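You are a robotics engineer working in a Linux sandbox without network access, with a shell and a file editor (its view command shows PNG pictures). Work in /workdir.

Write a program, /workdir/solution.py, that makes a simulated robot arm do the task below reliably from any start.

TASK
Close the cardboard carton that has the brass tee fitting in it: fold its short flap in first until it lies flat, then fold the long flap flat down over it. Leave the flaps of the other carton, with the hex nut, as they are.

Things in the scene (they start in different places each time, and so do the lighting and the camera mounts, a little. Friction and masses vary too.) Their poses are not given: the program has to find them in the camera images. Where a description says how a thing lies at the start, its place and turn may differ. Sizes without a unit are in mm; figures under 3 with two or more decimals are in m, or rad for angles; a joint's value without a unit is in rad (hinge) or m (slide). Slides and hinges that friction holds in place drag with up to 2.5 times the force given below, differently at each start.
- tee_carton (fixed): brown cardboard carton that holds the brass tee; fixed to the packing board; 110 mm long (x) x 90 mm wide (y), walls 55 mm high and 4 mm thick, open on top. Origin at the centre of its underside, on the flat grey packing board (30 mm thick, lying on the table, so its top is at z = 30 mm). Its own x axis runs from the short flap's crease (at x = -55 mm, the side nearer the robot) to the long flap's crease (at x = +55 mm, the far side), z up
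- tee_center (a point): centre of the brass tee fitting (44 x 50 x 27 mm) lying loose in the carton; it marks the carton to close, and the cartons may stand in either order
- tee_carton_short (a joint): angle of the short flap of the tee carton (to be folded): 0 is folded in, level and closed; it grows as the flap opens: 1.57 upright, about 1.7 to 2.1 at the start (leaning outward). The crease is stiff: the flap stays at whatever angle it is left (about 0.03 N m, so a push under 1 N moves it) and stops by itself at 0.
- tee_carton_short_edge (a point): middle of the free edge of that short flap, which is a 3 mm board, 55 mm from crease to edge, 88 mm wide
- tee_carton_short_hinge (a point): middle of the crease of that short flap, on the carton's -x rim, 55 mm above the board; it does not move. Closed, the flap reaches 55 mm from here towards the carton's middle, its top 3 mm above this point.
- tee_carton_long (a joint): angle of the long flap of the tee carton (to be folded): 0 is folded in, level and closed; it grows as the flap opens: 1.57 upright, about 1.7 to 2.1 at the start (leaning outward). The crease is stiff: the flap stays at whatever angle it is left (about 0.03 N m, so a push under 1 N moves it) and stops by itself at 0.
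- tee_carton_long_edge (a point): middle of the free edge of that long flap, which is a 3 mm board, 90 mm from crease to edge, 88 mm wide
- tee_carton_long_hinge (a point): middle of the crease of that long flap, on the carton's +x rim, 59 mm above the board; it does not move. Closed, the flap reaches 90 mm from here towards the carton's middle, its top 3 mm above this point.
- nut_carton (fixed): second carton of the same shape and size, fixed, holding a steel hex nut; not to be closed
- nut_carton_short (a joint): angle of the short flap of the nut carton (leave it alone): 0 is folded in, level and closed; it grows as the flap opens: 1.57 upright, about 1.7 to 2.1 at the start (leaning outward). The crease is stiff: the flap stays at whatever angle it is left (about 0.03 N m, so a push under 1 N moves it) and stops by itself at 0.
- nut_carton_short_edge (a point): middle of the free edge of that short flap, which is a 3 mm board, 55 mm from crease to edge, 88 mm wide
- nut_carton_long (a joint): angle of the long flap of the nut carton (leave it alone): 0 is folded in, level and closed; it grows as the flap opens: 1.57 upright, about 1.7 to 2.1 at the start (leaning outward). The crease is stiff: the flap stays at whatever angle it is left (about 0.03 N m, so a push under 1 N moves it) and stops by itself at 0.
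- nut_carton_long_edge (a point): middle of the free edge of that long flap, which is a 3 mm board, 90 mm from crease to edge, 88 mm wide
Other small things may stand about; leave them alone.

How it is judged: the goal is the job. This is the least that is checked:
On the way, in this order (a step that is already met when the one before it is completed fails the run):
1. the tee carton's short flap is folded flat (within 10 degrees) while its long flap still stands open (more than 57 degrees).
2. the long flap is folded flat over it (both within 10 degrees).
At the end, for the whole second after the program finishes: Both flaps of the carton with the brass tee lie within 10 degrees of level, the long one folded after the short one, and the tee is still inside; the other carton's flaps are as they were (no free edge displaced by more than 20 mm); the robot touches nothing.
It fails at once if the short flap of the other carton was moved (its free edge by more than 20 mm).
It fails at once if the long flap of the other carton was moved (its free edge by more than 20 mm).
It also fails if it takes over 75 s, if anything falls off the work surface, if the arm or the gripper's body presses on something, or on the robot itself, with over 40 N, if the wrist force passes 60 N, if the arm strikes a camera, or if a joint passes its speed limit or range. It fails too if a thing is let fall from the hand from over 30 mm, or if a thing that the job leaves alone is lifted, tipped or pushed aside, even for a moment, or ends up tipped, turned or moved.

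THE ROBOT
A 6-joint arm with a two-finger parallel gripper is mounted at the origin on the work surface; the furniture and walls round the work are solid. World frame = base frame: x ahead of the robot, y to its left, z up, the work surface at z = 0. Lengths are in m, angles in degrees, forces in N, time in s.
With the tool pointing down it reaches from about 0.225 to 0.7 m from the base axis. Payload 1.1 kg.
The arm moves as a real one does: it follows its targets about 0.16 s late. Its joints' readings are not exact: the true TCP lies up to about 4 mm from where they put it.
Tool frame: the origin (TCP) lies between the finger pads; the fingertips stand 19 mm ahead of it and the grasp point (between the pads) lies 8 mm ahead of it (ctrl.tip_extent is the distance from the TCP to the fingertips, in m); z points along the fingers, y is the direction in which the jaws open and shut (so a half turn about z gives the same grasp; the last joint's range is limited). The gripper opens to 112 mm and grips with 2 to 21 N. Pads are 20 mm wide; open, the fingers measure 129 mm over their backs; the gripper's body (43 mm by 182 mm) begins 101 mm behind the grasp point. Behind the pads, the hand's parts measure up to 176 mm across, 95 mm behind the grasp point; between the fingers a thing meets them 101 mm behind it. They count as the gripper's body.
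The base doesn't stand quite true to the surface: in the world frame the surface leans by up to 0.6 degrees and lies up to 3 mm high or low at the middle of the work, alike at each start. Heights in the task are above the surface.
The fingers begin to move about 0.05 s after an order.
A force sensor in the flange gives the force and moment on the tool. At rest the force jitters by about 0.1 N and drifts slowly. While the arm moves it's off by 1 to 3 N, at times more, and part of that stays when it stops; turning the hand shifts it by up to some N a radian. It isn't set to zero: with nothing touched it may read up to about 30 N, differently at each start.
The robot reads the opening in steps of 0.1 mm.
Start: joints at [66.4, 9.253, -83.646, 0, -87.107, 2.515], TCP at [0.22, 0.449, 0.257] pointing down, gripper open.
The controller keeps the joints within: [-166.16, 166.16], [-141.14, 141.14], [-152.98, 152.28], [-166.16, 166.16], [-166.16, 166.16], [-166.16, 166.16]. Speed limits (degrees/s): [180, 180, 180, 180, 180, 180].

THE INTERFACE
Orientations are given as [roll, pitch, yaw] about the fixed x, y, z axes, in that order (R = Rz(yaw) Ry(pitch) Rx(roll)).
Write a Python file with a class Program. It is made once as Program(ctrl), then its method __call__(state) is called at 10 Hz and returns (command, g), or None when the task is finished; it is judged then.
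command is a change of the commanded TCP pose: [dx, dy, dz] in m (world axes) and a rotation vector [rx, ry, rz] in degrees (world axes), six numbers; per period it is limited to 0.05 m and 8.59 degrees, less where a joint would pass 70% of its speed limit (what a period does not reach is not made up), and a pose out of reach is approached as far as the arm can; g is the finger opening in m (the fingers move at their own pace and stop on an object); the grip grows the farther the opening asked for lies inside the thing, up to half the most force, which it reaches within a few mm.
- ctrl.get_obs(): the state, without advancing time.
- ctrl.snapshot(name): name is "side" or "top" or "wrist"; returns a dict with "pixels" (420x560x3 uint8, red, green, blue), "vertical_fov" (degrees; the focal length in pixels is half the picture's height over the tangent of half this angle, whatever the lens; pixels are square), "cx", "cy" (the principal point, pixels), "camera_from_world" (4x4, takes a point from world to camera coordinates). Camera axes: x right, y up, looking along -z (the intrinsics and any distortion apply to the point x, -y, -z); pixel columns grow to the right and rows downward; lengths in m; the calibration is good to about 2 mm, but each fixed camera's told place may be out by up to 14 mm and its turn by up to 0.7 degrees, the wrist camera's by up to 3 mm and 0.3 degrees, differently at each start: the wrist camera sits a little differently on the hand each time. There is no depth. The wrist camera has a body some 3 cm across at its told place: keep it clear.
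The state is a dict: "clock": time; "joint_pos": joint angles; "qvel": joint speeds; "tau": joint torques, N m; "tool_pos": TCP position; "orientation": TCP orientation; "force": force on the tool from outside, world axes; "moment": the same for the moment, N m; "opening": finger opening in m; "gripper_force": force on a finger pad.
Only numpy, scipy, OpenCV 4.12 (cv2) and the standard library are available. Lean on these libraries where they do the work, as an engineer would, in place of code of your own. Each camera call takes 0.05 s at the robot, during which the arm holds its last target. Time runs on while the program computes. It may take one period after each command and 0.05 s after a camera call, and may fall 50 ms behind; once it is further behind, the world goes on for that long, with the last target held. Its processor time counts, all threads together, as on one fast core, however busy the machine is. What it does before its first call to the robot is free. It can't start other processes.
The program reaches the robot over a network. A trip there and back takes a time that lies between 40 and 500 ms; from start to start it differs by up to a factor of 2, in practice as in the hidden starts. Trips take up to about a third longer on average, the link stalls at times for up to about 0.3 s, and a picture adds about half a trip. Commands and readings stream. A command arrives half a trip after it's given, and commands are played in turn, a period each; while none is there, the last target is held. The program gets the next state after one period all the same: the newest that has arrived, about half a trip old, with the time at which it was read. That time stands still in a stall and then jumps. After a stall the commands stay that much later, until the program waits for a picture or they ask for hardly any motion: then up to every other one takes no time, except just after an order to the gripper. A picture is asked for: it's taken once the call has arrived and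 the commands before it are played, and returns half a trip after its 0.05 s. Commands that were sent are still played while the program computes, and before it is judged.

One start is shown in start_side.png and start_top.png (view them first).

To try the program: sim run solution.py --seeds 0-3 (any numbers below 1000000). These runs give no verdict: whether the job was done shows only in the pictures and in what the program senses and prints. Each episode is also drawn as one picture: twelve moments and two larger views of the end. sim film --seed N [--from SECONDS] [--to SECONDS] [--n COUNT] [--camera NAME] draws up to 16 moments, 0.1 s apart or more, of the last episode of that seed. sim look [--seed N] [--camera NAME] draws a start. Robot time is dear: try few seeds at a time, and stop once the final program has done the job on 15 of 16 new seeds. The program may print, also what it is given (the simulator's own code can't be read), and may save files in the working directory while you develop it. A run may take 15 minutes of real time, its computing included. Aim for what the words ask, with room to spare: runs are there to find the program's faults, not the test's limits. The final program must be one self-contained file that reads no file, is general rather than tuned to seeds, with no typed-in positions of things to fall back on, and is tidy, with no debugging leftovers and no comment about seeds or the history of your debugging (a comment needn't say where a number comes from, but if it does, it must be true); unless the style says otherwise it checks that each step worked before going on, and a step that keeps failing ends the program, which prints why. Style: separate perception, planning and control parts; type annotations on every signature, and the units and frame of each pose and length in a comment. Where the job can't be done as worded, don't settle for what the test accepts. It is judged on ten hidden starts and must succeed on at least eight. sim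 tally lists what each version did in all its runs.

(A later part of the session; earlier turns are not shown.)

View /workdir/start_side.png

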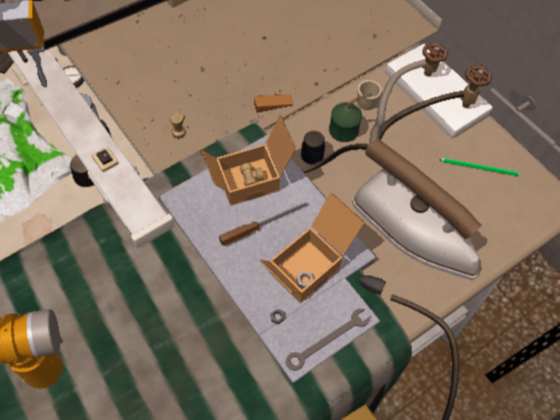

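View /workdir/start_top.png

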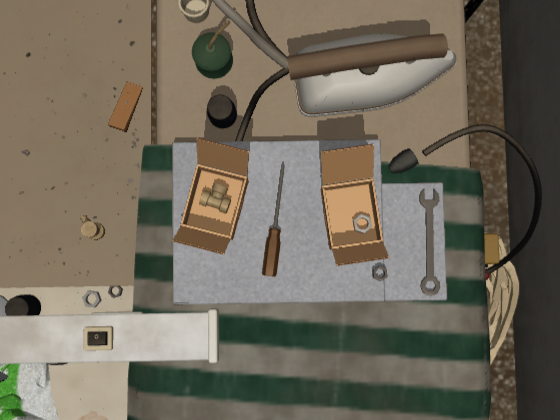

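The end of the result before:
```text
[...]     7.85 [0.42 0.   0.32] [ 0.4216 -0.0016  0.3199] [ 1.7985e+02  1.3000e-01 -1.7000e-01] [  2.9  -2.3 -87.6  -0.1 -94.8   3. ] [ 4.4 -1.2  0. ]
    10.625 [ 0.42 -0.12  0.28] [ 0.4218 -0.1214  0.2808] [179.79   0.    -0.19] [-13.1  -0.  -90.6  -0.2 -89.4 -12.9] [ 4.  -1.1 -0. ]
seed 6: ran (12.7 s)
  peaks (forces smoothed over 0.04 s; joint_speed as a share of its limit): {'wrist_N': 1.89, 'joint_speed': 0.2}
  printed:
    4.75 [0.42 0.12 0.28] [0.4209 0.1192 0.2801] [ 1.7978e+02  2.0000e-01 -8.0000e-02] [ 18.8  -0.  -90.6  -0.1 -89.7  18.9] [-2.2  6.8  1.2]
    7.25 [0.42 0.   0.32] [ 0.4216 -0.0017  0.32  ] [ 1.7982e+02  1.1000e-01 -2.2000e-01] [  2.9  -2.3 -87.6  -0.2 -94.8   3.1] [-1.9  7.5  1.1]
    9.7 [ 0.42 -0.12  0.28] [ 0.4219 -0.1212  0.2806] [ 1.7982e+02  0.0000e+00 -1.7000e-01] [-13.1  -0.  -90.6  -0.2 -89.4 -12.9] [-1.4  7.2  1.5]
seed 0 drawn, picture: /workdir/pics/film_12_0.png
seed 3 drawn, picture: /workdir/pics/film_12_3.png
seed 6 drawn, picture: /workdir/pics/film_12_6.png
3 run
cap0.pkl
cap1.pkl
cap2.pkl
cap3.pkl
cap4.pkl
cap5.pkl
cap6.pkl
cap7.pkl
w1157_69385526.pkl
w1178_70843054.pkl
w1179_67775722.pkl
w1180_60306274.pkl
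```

```bash
cd /workdir; cat > v4.py <<'E'
import pickle,cv2,numpy as np,glob
D=[pickle.load(open(f,'rb')) for f in sorted(glob.glob('data/w*'))]
cv2.imwrite('m.png',np.vstack([np.hstack([d[k]['pixels'][:,:,::-1] for k in('w0','w1','w2','side2')]) for d in D]))
E
python3 v4.py
```

View /workdir/m.png

View /workdir/pics/film_9_1.png

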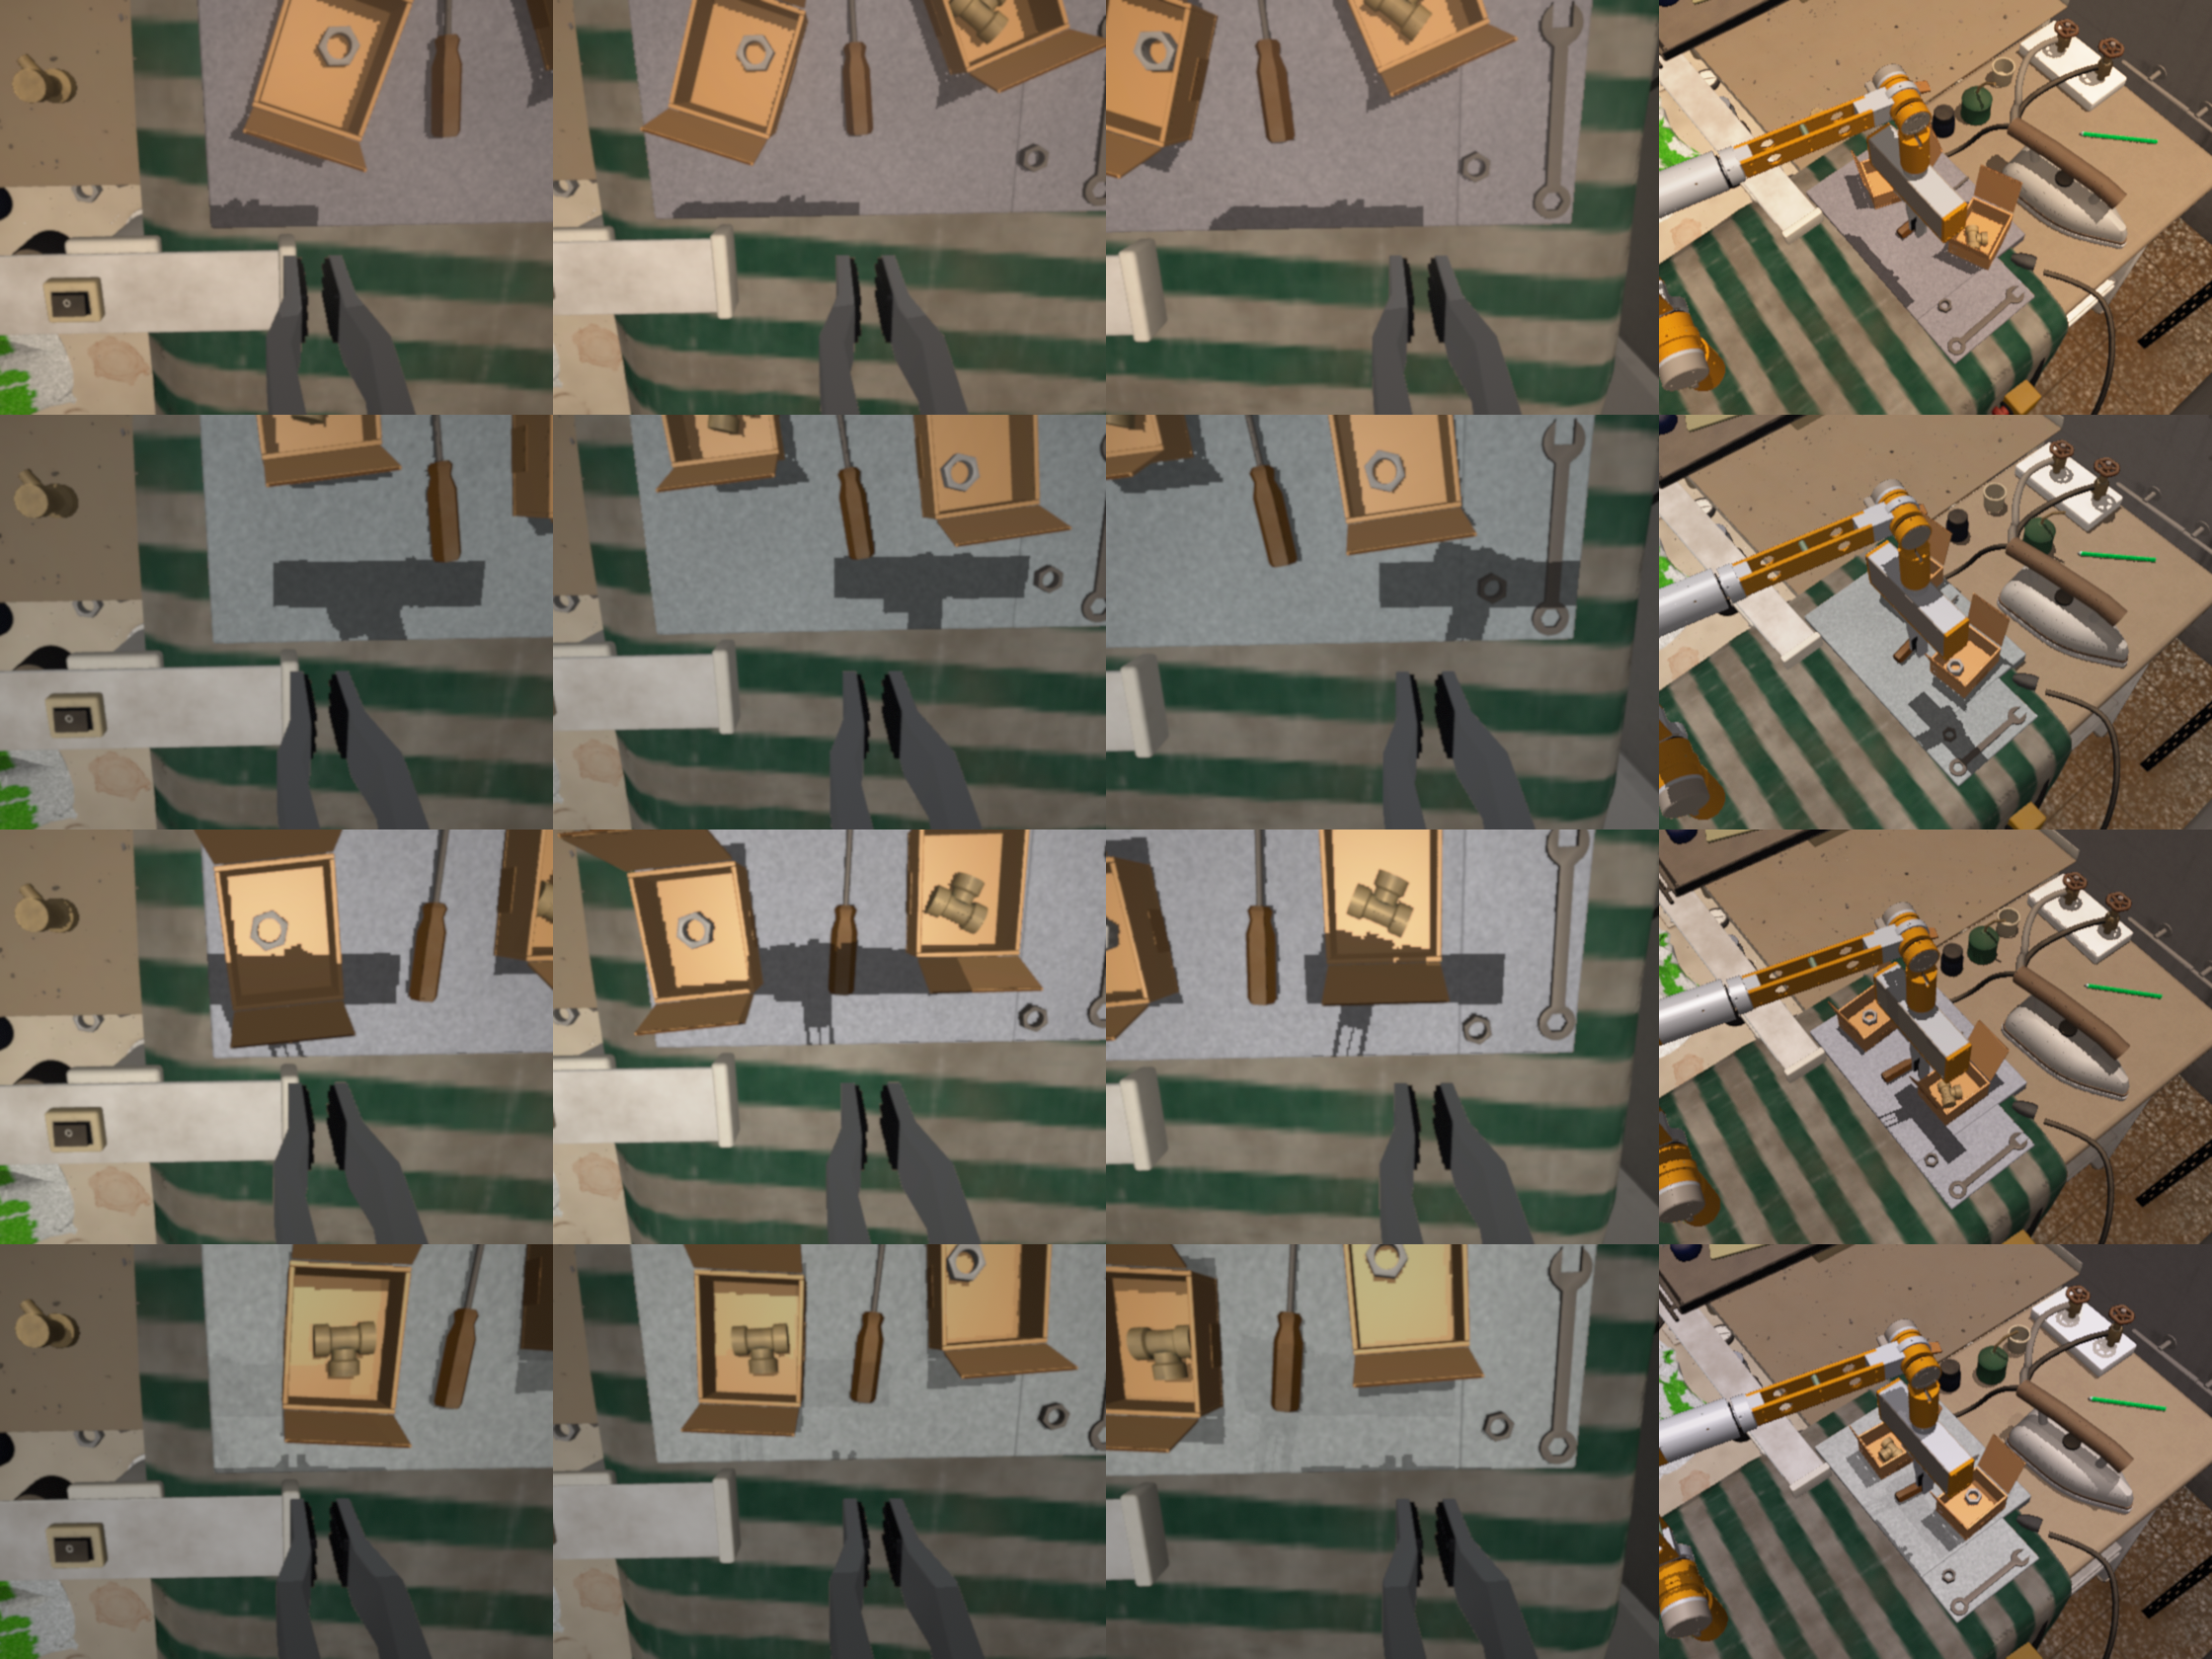

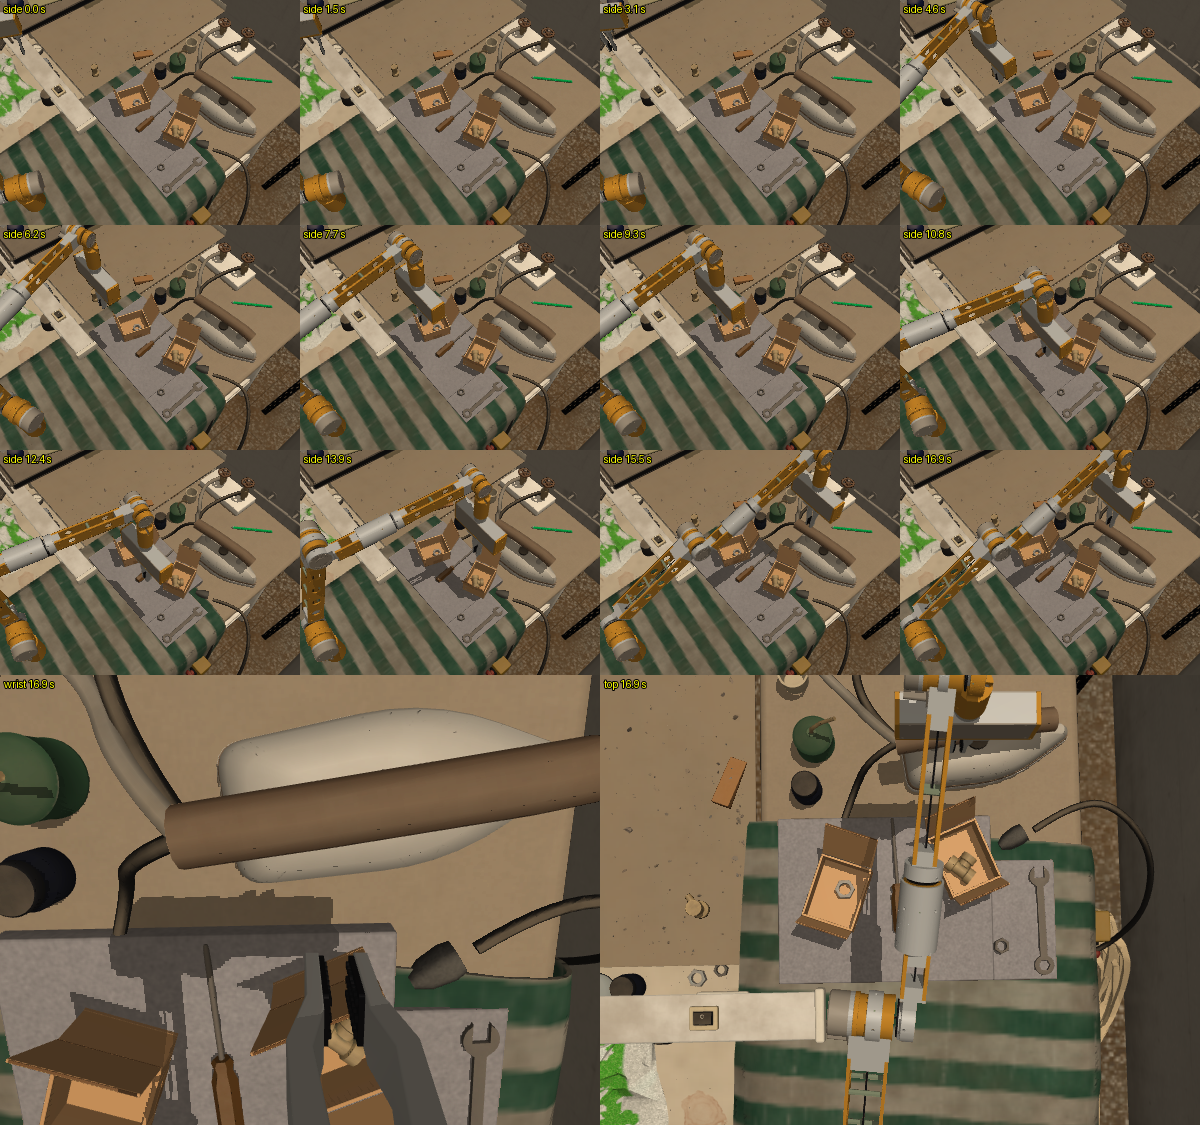

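```bash
cd /workdir; cat > solution.py <<'E'
"""Close the carton that holds the brass tee: short flap first, then the long flap.

The top camera finds both cartons and tells which holds the steel nut. The wrist camera
then measures the other one. The nearly shut fingers, pointing down, sweep each flap
round its crease and press it until the force sensor feels the stop. A fresh wrist
picture checks each fold.

Units are m, rad, N and s unless a comment says otherwise. Frames:
  world   the robot's base frame, z up.
  carton  origin at the centre of the carton's underside, x from the short flap's
          crease to the long flap's crease, z up.
"""
from __future__ import annotations

from dataclasses import dataclass, replace
from typing import Any, Generator, Optional

import cv2
import numpy as np
from scipy import ndimage, optimize
from scipy.spatial.transform import Rotation

Array = np.ndarray
Command = tuple[Array, float]  # TCP pose change (world; m, degrees), finger opening (m)
Motion = Generator[Command, None, Any]


class StepFailed(Exception):
    """A step could not be done; the message says why."""


# ------------------------------------------------------------------ carton model

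BOARD_TOP = 0.030  # m, world z of the packing board's top
HALF_LENGTH, HALF_WIDTH = 0.055, 0.045  # m, carton x and y
WALL_HEIGHT, WALL_THICKNESS = 0.055, 0.004  # m
FLAP_HALF_WIDTH, FLAP_THICKNESS = 0.044, 0.003  # m


@dataclass(frozen=True)
class Flap:
    """Fixed geometry of a flap."""

    name: str  # also the Carton field that holds its angle
    hinge_x: float  # m, carton frame
    hinge_z: float  # m, carton frame
    length: float  # m, crease to free edge

    @property
    def inward(self) -> float:
        """Sign of the carton x direction in which the closed flap points."""
        return -float(np.sign(self.hinge_x))

    def frame(self, angle: float) -> tuple[Array, Array]:
        """Hinge point (m) and axes (columns: to the free edge, along the crease,
        out of the outer face) at `angle` (rad), in the carton frame."""
        c, s = np.cos(angle), np.sin(angle)
        axes = np.array([[self.inward * c, 0, -self.inward * s], [0, 1, 0], [s, 0, c]])
        return np.array([self.hinge_x, 0, self.hinge_z]), axes


SHORT = Flap("short", -HALF_LENGTH, 0.055, 0.055)
LONG = Flap("long", HALF_LENGTH, 0.059, 0.090)


@dataclass(frozen=True)
class Carton:
    """Estimated state of a carton."""

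    x: float  # m, world, carton origin
    y: float
    z: float
    yaw: float  # rad, about world z
    short: float = 1.9  # rad, 0 is closed
    long: float = 1.9  # rad, 0 is closed

    def angle(self, flap: Flap) -> float:
        """The flap's angle, rad."""
        return getattr(self, flap.name)

    def rotation(self) -> Array:
        """Matrix that turns carton axes into world axes."""
        c, s = np.cos(self.yaw), np.sin(self.yaw)
        return np.array([[c, -s, 0], [s, c, 0], [0, 0, 1]])

    def to_world(self, points: Array) -> Array:
        """Points (m) from the carton frame to the world frame."""
        return np.asarray(points) @ self.rotation().T + [self.x, self.y, self.z]

    def to_carton(self, points: Array) -> Array:
        """Points (m) from the world frame to the carton frame."""
        return (np.asarray(points) - [self.x, self.y, self.z]) @ self.rotation()


# -------------------------------------------------------------------- perception

MAP_CELL = 0.002  # m per cell of a rectified picture
WORK_CENTRE, WORK_HALF_SIZE = (0.45, 0.0), 0.40  # m, world xy: the square in front of the robot


class View:
    """A camera picture with its calibration and the features drawn from it."""

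    def __init__(self, shot: dict[str, Any]) -> None:
        rgb = shot["pixels"].astype(np.float32)
        focal = rgb.shape[0] / 2 / np.tan(np.radians(shot["vertical_fov"]) / 2)  # pixels
        lens = np.array([[focal, 0, shot["cx"]], [0, focal, shot["cy"]], [0, 0, 1]])
        camera_from_world = np.asarray(shot["camera_from_world"])
        self.projection = lens @ np.diag([1, -1, -1]) @ camera_from_world[:3]
        self.position = np.linalg.inv(camera_from_world)[:3, 3]  # m, world
        red, blue = rgb[..., 0], rgb[..., 2]
        # Warmth is high on cardboard and brass and low on steel and the board, lit or not.
        self.warmth = (red - blue) / (red + blue + 10)
        self.brightness = np.log(red + 20)

    def project(self, points: Array) -> Array:
        """Pixel (column, row) of world points (m)."""
        image = points @ self.projection[:, :3].T + self.projection[:, 3]
        return image[..., :2] / image[..., 2:]

    def sample(self, feature: Array, points: Array) -> Array:
        """A feature picture read at a 2-D grid of world points (m)."""
        pixels = self.project(points).astype(np.float32)
        return cv2.remap(feature, pixels, None, cv2.INTER_LINEAR, borderMode=cv2.BORDER_REPLICATE)


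def level_grid(half_x: float, half_y: float, z: float) -> Array:
    """Level grid of points (m) at height z round the origin; rows run along x."""
    nx, ny = round(half_x / MAP_CELL), round(half_y / MAP_CELL)
    x, y = np.mgrid[-nx:nx + 1, -ny:ny + 1] * MAP_CELL
    return np.dstack([x, y, np.full_like(x, z)])


def rim_template(yaw: float) -> Array:
    """Two-channel matched filter for a rim turned by `yaw` (rad): a bright line all
    round, and more warmth inside the side walls than outside."""
    local = np.abs(Carton(0, 0, 0, yaw).to_carton(level_grid(0.084, 0.084, 0)))
    outside = np.maximum(local[..., 0] - HALF_LENGTH, local[..., 1] - HALF_WIDTH)  # m
    line = np.exp(-0.5 * ((outside + WALL_THICKNESS / 2) / MAP_CELL) ** 2)
    beside = (local[..., 0] < HALF_LENGTH) & (outside > 0.004) & (outside < 0.014)
    inside = outside < 0
    step = inside / inside.sum() - beside / beside.sum()
    return np.dstack([line / line.sum(), step]).astype(np.float32)


def find_rims(view: View, centre: tuple[float, float], half_size: float, yaws: Array,
              count: int) -> list[tuple[float, Carton]]:
    """The `count` best separate rims, with their scores, in a square (m, world xy)
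    and among `yaws` (rad)."""
    grid = level_grid(half_size, half_size, BOARD_TOP + WALL_HEIGHT) + [*centre, 0]
    warmth = view.sample(view.warmth, grid)
    ridge = cv2.morphologyEx(view.sample(view.brightness, grid), cv2.MORPH_TOPHAT, np.ones((5, 5)))
    features = np.dstack([np.minimum(ridge, 0.4) * np.clip(warmth / 0.2, 0, 1), warmth])
    scores = np.array([cv2.matchTemplate(features, rim_template(yaw), cv2.TM_CCORR) for yaw in yaws])
    margin = (grid.shape[0] - scores.shape[1]) // 2
    centres = grid[margin:-margin, margin:-margin, :2]
    found = []
    for _ in range(count):
        k, i, j = np.unravel_index(scores.argmax(), scores.shape)
        found.append((float(scores[k, i, j]), Carton(*centres[i, j], BOARD_TOP, yaws[k])))
        scores[:, np.linalg.norm(centres - centres[i, j], axis=2) < 2 * HALF_WIDTH] = -np.inf
    return found


def steel_area(view: View, carton: Carton) -> float:
    """Area (m^2) of grey steel seen through the carton's opening."""
    opening = level_grid(HALF_LENGTH - 0.008, HALF_WIDTH - 0.008, WALL_HEIGHT)
    warmth = view.sample(view.warmth, carton.to_world(opening))
    return float(np.sum(warmth < 0.5 * np.median(warmth))) * MAP_CELL ** 2


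def outline(low: tuple[float, float], high: tuple[float, float], z: float) -> Array:
    """The four edges (4 x 2 x 3, m) of a level rectangle."""
    corners = np.array([[*low, z], [high[0], low[1], z], [*high, z], [low[0], high[1], z]])
    return np.stack([corners, np.roll(corners, -1, axis=0)], axis=1)


def hidden_by(eye: Array, points: Array, low: Array, high: Array) -> Array:
    """Which points a box (corners low, high) hides from the eye; m, all in the box's frame."""
    graze = 0.0002  # m, so that a box does not hide its own near edges
    rays = points - eye + 1e-12
    a, b = (low + graze - eye) / rays, (high - graze - eye) / rays
    enter, leave = np.minimum(a, b).max(axis=1), np.maximum(a, b).min(axis=1)
    return (enter < leave) & (enter < 1)


class EdgeFit:
    """Fits the carton model to the edges in a wrist picture."""

    SAMPLES = np.linspace(0.06, 0.94, 20)[:, None, None]  # fractions along each edge
    BODY_EDGES = np.concatenate([
        outline((-HALF_LENGTH, -HALF_WIDTH), (HALF_LENGTH, HALF_WIDTH), WALL_HEIGHT),
        outline((WALL_THICKNESS - HALF_LENGTH, WALL_THICKNESS - HALF_WIDTH),
                (HALF_LENGTH - WALL_THICKNESS, HALF_WIDTH - WALL_THICKNESS), WALL_HEIGHT),
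    ])  # m, carton frame
    CLUTTER = 0.3  # edge strength (0 to 1) that counts neither for nor against a model edge

    def __init__(self, view: View) -> None:
        self.view = view
        self.gradients = []
        for feature in (view.brightness / 0.08, view.warmth / 0.025):  # a clear edge: 1 per pixel
            smooth = cv2.GaussianBlur(feature, (0, 0), 0.8)
            self.gradients.append([cv2.Sobel(smooth, cv2.CV_32F, *d, scale=1 / 8) for d in ((1, 0), (0, 1))])

    def visible_edges(self, carton: Carton) -> tuple[Array, Array]:
        """Pixels of the visible edge samples, and the piece of edge (pixels) each stands for."""
        edges, boxes = [self.BODY_EDGES], []
        for flap in (SHORT, LONG):
            hinge, axes = flap.frame(carton.angle(flap))
            low = np.array([0, -FLAP_HALF_WIDTH, 0])
            high = np.array([flap.length, FLAP_HALF_WIDTH, FLAP_THICKNESS])
            for z in (0, FLAP_THICKNESS):
                edges.append(outline(low[:2], high[:2], z)[:3] @ axes.T + hinge)
            boxes.append((hinge, axes, low, high))
        start, end = np.concatenate(edges).transpose(1, 0, 2)
        points = (start + self.SAMPLES * (end - start)).reshape(-1, 3)
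        eye = carton.to_carton(self.view.position)
        seen = ~np.any([hidden_by((eye - hinge) @ axes, (points - hinge) @ axes, low, high)
                        for hinge, axes, low, high in boxes], axis=0)
        spans = self.view.project(carton.to_world(end)) - self.view.project(carton.to_world(start))
        pieces = np.tile(spans / len(self.SAMPLES), (len(self.SAMPLES), 1))
        return self.view.project(carton.to_world(points[seen])), pieces[seen]

    def strengths(self, carton: Carton) -> tuple[Array, Array]:
        """Picture edge strength (0 to 1) across each visible sample, and its length (pixels)."""
        pixels, pieces = self.visible_edges(carton)
        lengths = np.linalg.norm(pieces, axis=1) + 1e-9
        power = 0.0
        for pair in self.gradients:
            gx, gy = (ndimage.map_coordinates(g, pixels.T[::-1], order=1) for g in pair)
            power = power + ((gx * pieces[:, 1] - gy * pieces[:, 0]) / lengths) ** 2
        return power / (1 + power), lengths

    def score(self, carton: Carton) -> float:
        """How well the picture bears out this state of the carton."""
        strength, lengths = self.strengths(carton)
        return float((strength - self.CLUTTER) @ lengths)

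    def support(self, carton: Carton) -> float:
        """Mean edge strength (0 to 1) along the visible model edges."""
        strength, lengths = self.strengths(carton)
        return float(np.average(strength, weights=lengths))

    def scan_flaps(self, carton: Carton) -> Carton:
        """Try each flap over its whole range and keep the best angles."""
        for flap in (SHORT, LONG):
            carton = max((replace(carton, **{flap.name: a}) for a in np.arange(0, 2.3, 0.015)), key=self.score)
        return carton

    def refine(self, carton: Carton) -> Carton:
        """Local search over the pose and both angles."""
        start = np.array([carton.x, carton.y, carton.z, carton.yaw, carton.short, carton.long])
        steps = np.diag([0.002, 0.002, 0.005, 0.03, 0.04, 0.03])
        best = optimize.minimize(
            lambda p: -self.score(Carton(*p)), start, method="Nelder-Mead",
            options={"initial_simplex": np.vstack([start, start + steps]), "maxfev": 300})
        return Carton(*best.x)
E
cat > t1.py <<'E'
import pickle,cv2,numpy as np,glob,time
from solution import *
for f in sorted(glob.glob('data/[cw]*')):
    d=pickle.load(open(f,'rb'));t=time.process_time()
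    v=View(d['top']);r=find_rims(v,WORK_CENTRE,WORK_HALF_SIZE,np.radians(np.arange(-60,61,4)),3)
    print(round(time.process_time()-t,2),' | '.join(f'{s:.3f} {c.x:.3f} {c.y:.3f} {np.degrees(c.yaw):.0f} st{steel_area(v,c)*1e6:.0f}' for s,c in r))
E
python3 t1.py
```

```text
1.3 0.445 0.510 0.106 -20 st380 | 0.427 0.564 -0.110 24 st0 | 0.208 0.598 0.080 -12 st1796
1.02 0.484 0.524 -0.122 0 st456 | 0.451 0.558 0.082 -28 st0 | 0.192 0.654 0.034 -28 st1056
1.08 0.379 0.482 0.116 4 st408 | 0.367 0.516 -0.120 0 st0 | 0.223 0.622 -0.122 0 st1816
0.95 0.496 0.546 -0.116 8 st424 | 0.404 0.594 0.104 4 st0 | 0.164 0.636 -0.114 -4 st1464
0.91 0.352 0.500 0.110 -12 st0 | 0.348 0.492 -0.114 -12 st316 | 0.220 0.580 -0.136 -20 st2000
0.87 0.297 0.536 -0.132 4 st328 | 0.293 0.488 0.076 -4 st0 | 0.191 0.594 0.072 -4 st3396
0.9 0.361 0.518 0.114 -12 st236 | 0.305 0.478 -0.130 -28 st0 | 0.221 0.570 -0.182 -28 st3040
0.86 0.403 0.510 0.116 8 st372 | 0.379 0.510 -0.076 4 st0 | 0.212 0.616 -0.076 0 st2612
0.97 0.445 0.510 0.106 -20 st380 | 0.427 0.564 -0.110 24 st0 | 0.208 0.598 0.080 -12 st1796
0.9 0.496 0.546 -0.116 8 st424 | 0.404 0.594 0.104 4 st0 | 0.164 0.636 -0.114 -4 st1464
0.88 0.379 0.482 0.116 4 st408 | 0.367 0.516 -0.120 0 st0 | 0.223 0.622 -0.122 0 st1816
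0.84 0.297 0.536 -0.132 4 st328 | 0.293 0.488 0.076 -4 st0 | 0.191 0.594 0.072 -4 st3396
```

```bash
cd /workdir; cat > fk.py <<'E'
import pickle,numpy as np,glob
L=[s for f in glob.glob('data/w*') for s in pickle.load(open(f,'rb'))['log']]
q=np.radians([s['joint_pos'] for s in L]);p=np.array([s['tool_pos'] for s in L])
r=p[:,0]*np.cos(q[:,0])+p[:,1]*np.sin(q[:,0]);lat=-p[:,0]*np.sin(q[:,0])+p[:,1]*np.cos(q[:,0])
a=q[:,1];b=q[:,1]-q[:,2];o=np.ones_like(a)
A=np.r_[np.c_[np.sin(a),np.sin(b),o,0*o],np.c_[np.cos(a),np.cos(b),0*o,o]]
x,res,*_=np.linalg.lstsq(A,np.r_[r,p[:,2]],rcond=None);print(x,np.sqrt(res/len(A)),lat.mean())
for z in(.14,.17,.2,.23,.28):print(z,x[2]+np.sqrt((x[0]+x[1])**2-(z-x[3])**2))
d=pickle.load(open(sorted(glob.glob('data/w*'))[0],'rb'))['log']
print([(round(s['clock'],2),round(s['opening'],3)) for s in d[:20]])
E
python3 fk.py
```

```text
[ 0.38483118  0.43982926 -0.0016315  -0.10014705] [0.00065246] -0.02255735750024337
0.14 0.787288157746132
0.17 0.7775253540061019
0.2 0.766467829459788
0.23 0.7540587518189478
0.28 0.7301834023742584
[(0.0, 0.112), (1.59, 0.112), (1.62, 0.112), (1.73, 0.112), (1.92, 0.112), (2.02, 0.112), (2.13, 0.111), (2.17, 0.108), (2.27, 0.096), (2.44, 0.073), (2.54, 0.059), (2.61, 0.05), (2.71, 0.037), (2.84, 0.019), (2.92, 0.01), (3.02, 0.008), (3.13, 0.008), (3.2, 0.008), (3.3, 0.008), (3.42, 0.008)]
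```

```bash
cd /workdir; cat >> solution.py <<'E'


def find_cartons(top: View) -> list[Carton]:
    """Rough poses of the two cartons, the one showing less steel first."""
    rims = find_rims(top, WORK_CENTRE, WORK_HALF_SIZE, np.radians(np.arange(-60, 61, 5)), 2)
    return sorted((carton for _, carton in rims), key=lambda carton: steel_area(top, carton))


def measure_carton(wrist: View, rough: Carton) -> Carton:
    """Pose and flap angles of an open carton whose pose is known to a few cm."""
    yaws = rough.yaw + np.radians(np.arange(-8, 9, 2))
    (_, carton), = find_rims(wrist, (rough.x, rough.y), 0.13, yaws, 1)
    return remeasure_carton(wrist, EdgeFit(wrist).refine(EdgeFit(wrist).scan_flaps(carton)))


def remeasure_carton(wrist: View, known: Carton) -> Carton:
    """Pose and flap angles of a carton whose pose is known to a few mm."""
    fit = EdgeFit(wrist)
    carton = fit.refine(fit.scan_flaps(known))
    if fit.support(carton) < MIN_SUPPORT:
        raise StepFailed("the wrist picture does not match the carton model")
    return carton


# ---------------------------------------------------------------------- planning

FINGER_HALF_WIDTH = 0.010  # m, along the carton's x while pushing
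PUSH_RADIUS = 0.74  # where the fingertips bear on a flap, as a share of its length
STAND_OFF = 0.015  # m, gap to the free edge while the fingers come down behind it
PRESS_FROM = 0.006  # m above the closed flap: the sweep ends and the press begins
TRAVEL_HEIGHT = LONG.hinge_z + LONG.length + 0.025  # m, carton z: fingertips clear every flap
LOOK_POINT = (0.0, 0.0, 0.215)  # m, carton frame: fingertip place for a wrist picture


def pushing_point(flap: Flap, angle: float) -> Array:
    """Fingertip centre (m, carton frame) that holds the flap at `angle` (rad).

    Leaning outward, the flap rests its free edge on the side of the fingers. Past
    upright, the fingertips' leading corner lies on its outer face. Either way the
    contact moves with the flap and hardly slides.
    """
    hinge, axes = flap.frame(angle)
    radius = PUSH_RADIUS * flap.length
    if angle > np.pi / 2:
        corner = hinge + axes @ [flap.length, 0, FLAP_THICKNESS] - [0, 0, flap.length - radius]
    else:
        corner = hinge + axes @ [radius, 0, FLAP_THICKNESS]
    return corner - [flap.inward * FINGER_HALF_WIDTH, 0, 0]


@dataclass(frozen=True)
class FoldPlan:
    """Fingertip places for one fold; m, world frame."""

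    above: Array  # over the start of the sweep, clear of all flaps
    sweep: Array  # n x 3, from behind the flap to just over its closed position
    closed_z: float  # fingertip height on the closed flap


def plan_fold(carton: Carton, flap: Flap) -> FoldPlan:
    """Come down behind the flap and follow it round its crease."""
    last = np.arcsin(PRESS_FROM / (PUSH_RADIUS * flap.length))
    angles = np.linspace(max(carton.angle(flap), np.pi / 2), last, 40)
    arc = np.array([pushing_point(flap, angle) for angle in angles])
    behind = arc[0] - [flap.inward * STAND_OFF, 0, 0]
    return FoldPlan(above=carton.to_world([behind[0], 0, TRAVEL_HEIGHT]),
                    sweep=carton.to_world(np.vstack([behind, arc])),
                    closed_z=carton.z + flap.hinge_z + FLAP_THICKNESS)


# ----------------------------------------------------------------------- control

PERIOD = 0.1  # s
TRAVEL_SPEED, APPROACH_SPEED, SWEEP_SPEED, PRESS_SPEED = 0.16, 0.07, 0.04, 0.003  # m/s, mean
TURN_SPEED = 0.6  # rad/s, mean
JAWS_LOOK, JAWS_PUSH = 0.110, 0.008  # m; opened wide, the fingers hide nothing of the carton
STOP_FORCE = 4.0  # N, more than a crease resists: the flap is on its stop
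BUMP_FORCE = 12.0  # N, more than any planned contact
PRESS_BEYOND = 0.008  # m, how far below the expected stop a press may go


def pointing_down(yaw: float) -> Rotation:
    """Tool orientation (world) with the fingers down and the tool's x axis at `yaw` (rad)."""
    return Rotation.from_euler("xyz", [np.pi, 0, yaw])


class Arm:
    """Fingertip motions, as generators that yield one command per period."""

    def __init__(self, state: dict[str, Any], tip_extent: float) -> None:
        self.state = state
        self.tip_extent = tip_extent  # m, TCP to fingertips
        self.goal = self.tip()  # m, world: commanded fingertip place
        self.attitude = Rotation.from_euler("xyz", state["orientation"], degrees=True)  # commanded
        self.jaws = JAWS_LOOK  # m, commanded opening

    def tip(self) -> Array:
        """Measured fingertip place (m, world), the tool pointing down."""
        return np.asarray(self.state["tool_pos"]) - [0, 0, self.tip_extent]

    def force(self) -> Array:
        """Force reading (N, world), with the sensor's offset in it."""
        return np.asarray(self.state["force"])

    def step(self, point: Array, turn: Array = np.zeros(3)) -> Command:
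        """Command that takes the goal to `point` (m, world) and turns it (rotation vector, rad, world)."""
        shift, self.goal = point - self.goal, np.array(point)
        self.attitude = Rotation.from_rotvec(turn) * self.attitude
        return np.concatenate([shift, np.degrees(turn)]), self.jaws

    def follow(self, points: Array, speed: float, yaw: Optional[float] = None, guarded: bool = True) -> Motion:
        """Go through `points` (m, world), starting and ending softly, and turn to `yaw` (rad)."""
        path = np.vstack([self.goal, points])
        along = np.concatenate([[0], np.cumsum(np.linalg.norm(np.diff(path, axis=0), axis=1))])
        turn = np.zeros(3) if yaw is None else (pointing_down(yaw) * self.attitude.inv()).as_rotvec()
        periods = max(3, int(np.ceil(max(along[-1] / speed, np.linalg.norm(turn) / TURN_SPEED) / PERIOD)))
        shares = (1 - np.cos(np.linspace(0, np.pi, periods + 1))) / 2
        free = self.force()
        for before, share in zip(shares, shares[1:]):
            if guarded and np.linalg.norm(self.force() - free) > BUMP_FORCE:
                raise StepFailed("the hand bumped into something")
            point = np.array([np.interp(share * along[-1], along, axis) for axis in path.T])
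            yield self.step(point, turn * (share - before))

    def settle(self) -> Motion:
        """Wait until the readings show the arm at rest at its goal and the jaws set."""
        for _ in range(30):
            yield self.step(self.goal)
            if (np.linalg.norm(self.tip() - self.goal) < 0.005 and np.abs(self.state["qvel"]).max() < 1.0
                    and abs(self.state["opening"] - self.jaws) < 0.004):
                return
        self.goal = self.tip()
        raise StepFailed("the arm did not reach its goal")

    def rise(self, z: float) -> Motion:
        """Go straight up to height z (m, world), unless already higher."""
        if self.goal[2] < z:
            yield from self.follow(np.array([*self.goal[:2], z]), TRAVEL_SPEED, guarded=False)

    def press(self, lowest: float) -> Motion:
        """Creep down until the force shows a stop, at most to height `lowest` (m, world)."""
        free = self.force()[2]
        clock, waited = self.state["clock"], 0
        while self.force()[2] - free < STOP_FORCE:
            fresh, clock = self.state["clock"] > clock, self.state["clock"]
            waited += self.goal[2] <= lowest
            if waited > 10:
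                raise StepFailed("no stop was felt under the flap")
            down = PRESS_SPEED * PERIOD if fresh and not waited else 0.0  # hold while the link stalls
            yield self.step(self.goal - [0, 0, down])


# -------------------------------------------------------------------------- task

ATTEMPTS = 3
FLAT = np.radians(6)  # a flap measured below this angle counts as flat
STANDING = np.radians(65)  # a flap measured above this angle counts as open
NUT_AREA = 100e-6  # m^2 of steel that mark a carton as the nut's
TIME_LIMIT = 75.0  # s
ATTEMPT_TIME = 18.0  # s, kept in hand for one more attempt


class Program:
    """Runs the task, one command per call."""

    def __init__(self, ctrl: Any) -> None:
        self.ctrl = ctrl
        self.arm: Optional[Arm] = None
        self.script = self.run()

    def __call__(self, state: dict[str, Any]) -> Optional[Command]:
        if self.arm is None:
            self.arm = Arm(state, self.ctrl.tip_extent)
        self.arm.state = state
        return next(self.script, None)

    def run(self) -> Motion:
        """The whole job. Every step leaves the hand above the flaps, even when it fails."""
        try:
            carton = yield from self.find_tee_carton()
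            carton = yield from self.close(carton, SHORT)
            if carton.long < STANDING:
                raise StepFailed("the long flap moved before the short one was flat")
            yield from self.close(carton, LONG)
            print("Done: the carton with the tee is closed.")
        except StepFailed as reason:
            print(f"Stopped: {reason}.")

    def look(self, carton: Carton) -> Motion:
        """Take the hand over the carton; returns the wrist camera's View."""
        point = carton.to_world(LOOK_POINT)
        yield from self.arm.rise(carton.z + TRAVEL_HEIGHT)
        self.arm.jaws = JAWS_LOOK
        yield from self.arm.follow(point, TRAVEL_SPEED, carton.yaw)
        yield from self.arm.settle()
        return View(self.ctrl.snapshot("wrist"))

    def find_tee_carton(self) -> Motion:
        """Returns the measured Carton that has no nut in it."""
        reasons = []
        for _ in range(ATTEMPTS):
            for rough in find_cartons(View(self.ctrl.snapshot("top"))):
                try:
                    view = yield from self.look(rough)
                    carton = measure_carton(view, rough)
                    if steel_area(view, carton) < NUT_AREA:
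                        return carton
                except StepFailed as reason:
                    reasons.append(str(reason))
        raise StepFailed(f"the carton with the tee was not found ({reasons})")

    def fold(self, carton: Carton, flap: Flap) -> Motion:
        """Sweep one flap shut and press it onto its stop."""
        plan = plan_fold(carton, flap)
        self.arm.jaws = JAWS_PUSH
        yield from self.arm.follow(plan.above, TRAVEL_SPEED, carton.yaw)
        yield from self.arm.settle()
        yield from self.arm.follow(plan.sweep[0], APPROACH_SPEED)
        yield from self.arm.follow(plan.sweep[1:], SWEEP_SPEED)
        yield from self.arm.settle()
        yield from self.arm.press(plan.closed_z - PRESS_BEYOND)

    def close(self, carton: Carton, flap: Flap) -> Motion:
        """Fold a flap until touch and sight agree that it is flat; returns the Carton as last seen."""
        for _ in range(ATTEMPTS):
            if self.arm.state["clock"] > TIME_LIMIT - ATTEMPT_TIME:
                raise StepFailed(f"no time is left to fold the {flap.name} flap")
            try:
                yield from self.fold(carton, flap)
                carton = remeasure_carton((yield from self.look(carton)), carton)
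                if carton.angle(flap) < FLAT:
                    print(f"The {flap.name} flap lies at {np.degrees(carton.angle(flap)):.1f} degrees.")
                    return carton
                raise StepFailed(f"it still stands at {np.degrees(carton.angle(flap)):.0f} degrees")
            except StepFailed as reason:
                print(f"Folding the {flap.name} flap failed: {reason}.")
                yield from self.arm.rise(carton.z + TRAVEL_HEIGHT)
        raise StepFailed(f"the {flap.name} flap could not be folded")
E
sed -i 's/^MAP_CELL = .*/&\nMIN_SUPPORT = 0.4  # mean edge strength below which a fit is not trusted/' solution.py
cat > devtail.py <<'E'

import pickle as _pk
_Base=Program
class _Ctl:
    def __init__(s,c): s.c=c; s.tip_extent=c.tip_extent; s.shots=[]
    def snapshot(s,n):
        r=s.c.snapshot(n); s.shots.append((n,r)); return r
_rm=remeasure_carton
def remeasure_carton(w,k):
    c=_rm(w,k); print(f'fit {c.x:.4f} {c.y:.4f} {c.z:.4f} yaw {np.degrees(c.yaw):.1f} s {np.degrees(c.short):.1f} l {np.degrees(c.long):.1f} sup {EdgeFit(w).support(c):.2f} steel {steel_area(w,c)*1e6:.0f}'); return c
_pr=Arm.press
def _press(s,lo):
    yield from _pr(s,lo); print(f'touch t={s.state["clock"]:.1f} tip-expected {(s.tip()[2]-lo-PRESS_BEYOND)*1e3:.1f} goal-tip {(s.goal[2]-s.tip()[2])*1e3:.1f}')
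Arm.press=_press
class Program(_Base):
    def __init__(s,c): super().__init__(_Ctl(c)); s.log=[]
    def __call__(s,st):
        r=super().__call__(st); s.log.append((st,s.arm.goal.copy()))
        if r is None:
            n=f'/workdir/data/r_{int(s.ctrl.shots[0][1]["pixels"].sum())}.pkl'; print(n)
            _pk.dump(dict(shots=s.ctrl.shots,log=s.log),open(n,'wb'))
        return r
E
cat solution.py devtail.py > dev.py; sim run dev.py --seeds 0-1
```

```text
seed 0: ran (31.32 s, 1.55 s of it while the program computed)
  peaks (forces smoothed over 0.04 s; joint_speed as a share of its limit): {'wrist_N': 8.06, 'joint_speed': 0.28}
  printed:
    fit 0.5840 0.1060 0.0271 yaw 7.0 s 112.1 l 104.8 sup 0.72 steel 0
    touch t=14.5 tip-expected 1.5 goal-tip -3.7
    fit 0.5839 0.1061 0.0271 yaw 6.8 s 0.6 l 104.9 sup 0.67 steel 0
    The short flap lies at 0.6 degrees.
    touch t=26.9 tip-expected 1.3 goal-tip -3.1
    fit 0.5843 0.1063 0.0297 yaw 6.6 s 68.6 l 2.1 sup 0.66 steel 0
    The long flap lies at 2.1 degrees.
    Done: the carton with the tee is closed.
    /workdir/data/r_70843054.pkl
seed 1: ran (35.93 s, 1.5 s of it while the program computed)
  peaks (forces smoothed over 0.04 s; joint_speed as a share of its limit): {'wrist_N': 9.71, 'joint_speed': 0.19}
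  printed:
    fit 0.5740 -0.1229 0.0287 yaw 23.7 s 108.0 l -3.5 sup 0.81 steel 0
    touch t=17.0 tip-expected -0.3 goal-tip -4.2
    fit 0.5747 -0.1233 0.0283 yaw 23.4 s 3.5 l 101.5 sup 0.69 steel 0
    The short flap lies at 3.5 degrees.
    touch t=30.9 tip-expected -0.1 goal-tip -3.8
    fit 0.5764 -0.1225 0.0303 yaw 23.4 s 1.4 l -2.5 sup 0.86 steel 0
    The long flap lies at -2.5 degrees.
    Done: the carton with the tee is closed.
    /workdir/data/r_69385526.pkl
seed 0 drawn, picture: /workdir/pics/film_14_0.png
seed 1 drawn, picture: /workdir/pics/film_14_1.png
2 run
```

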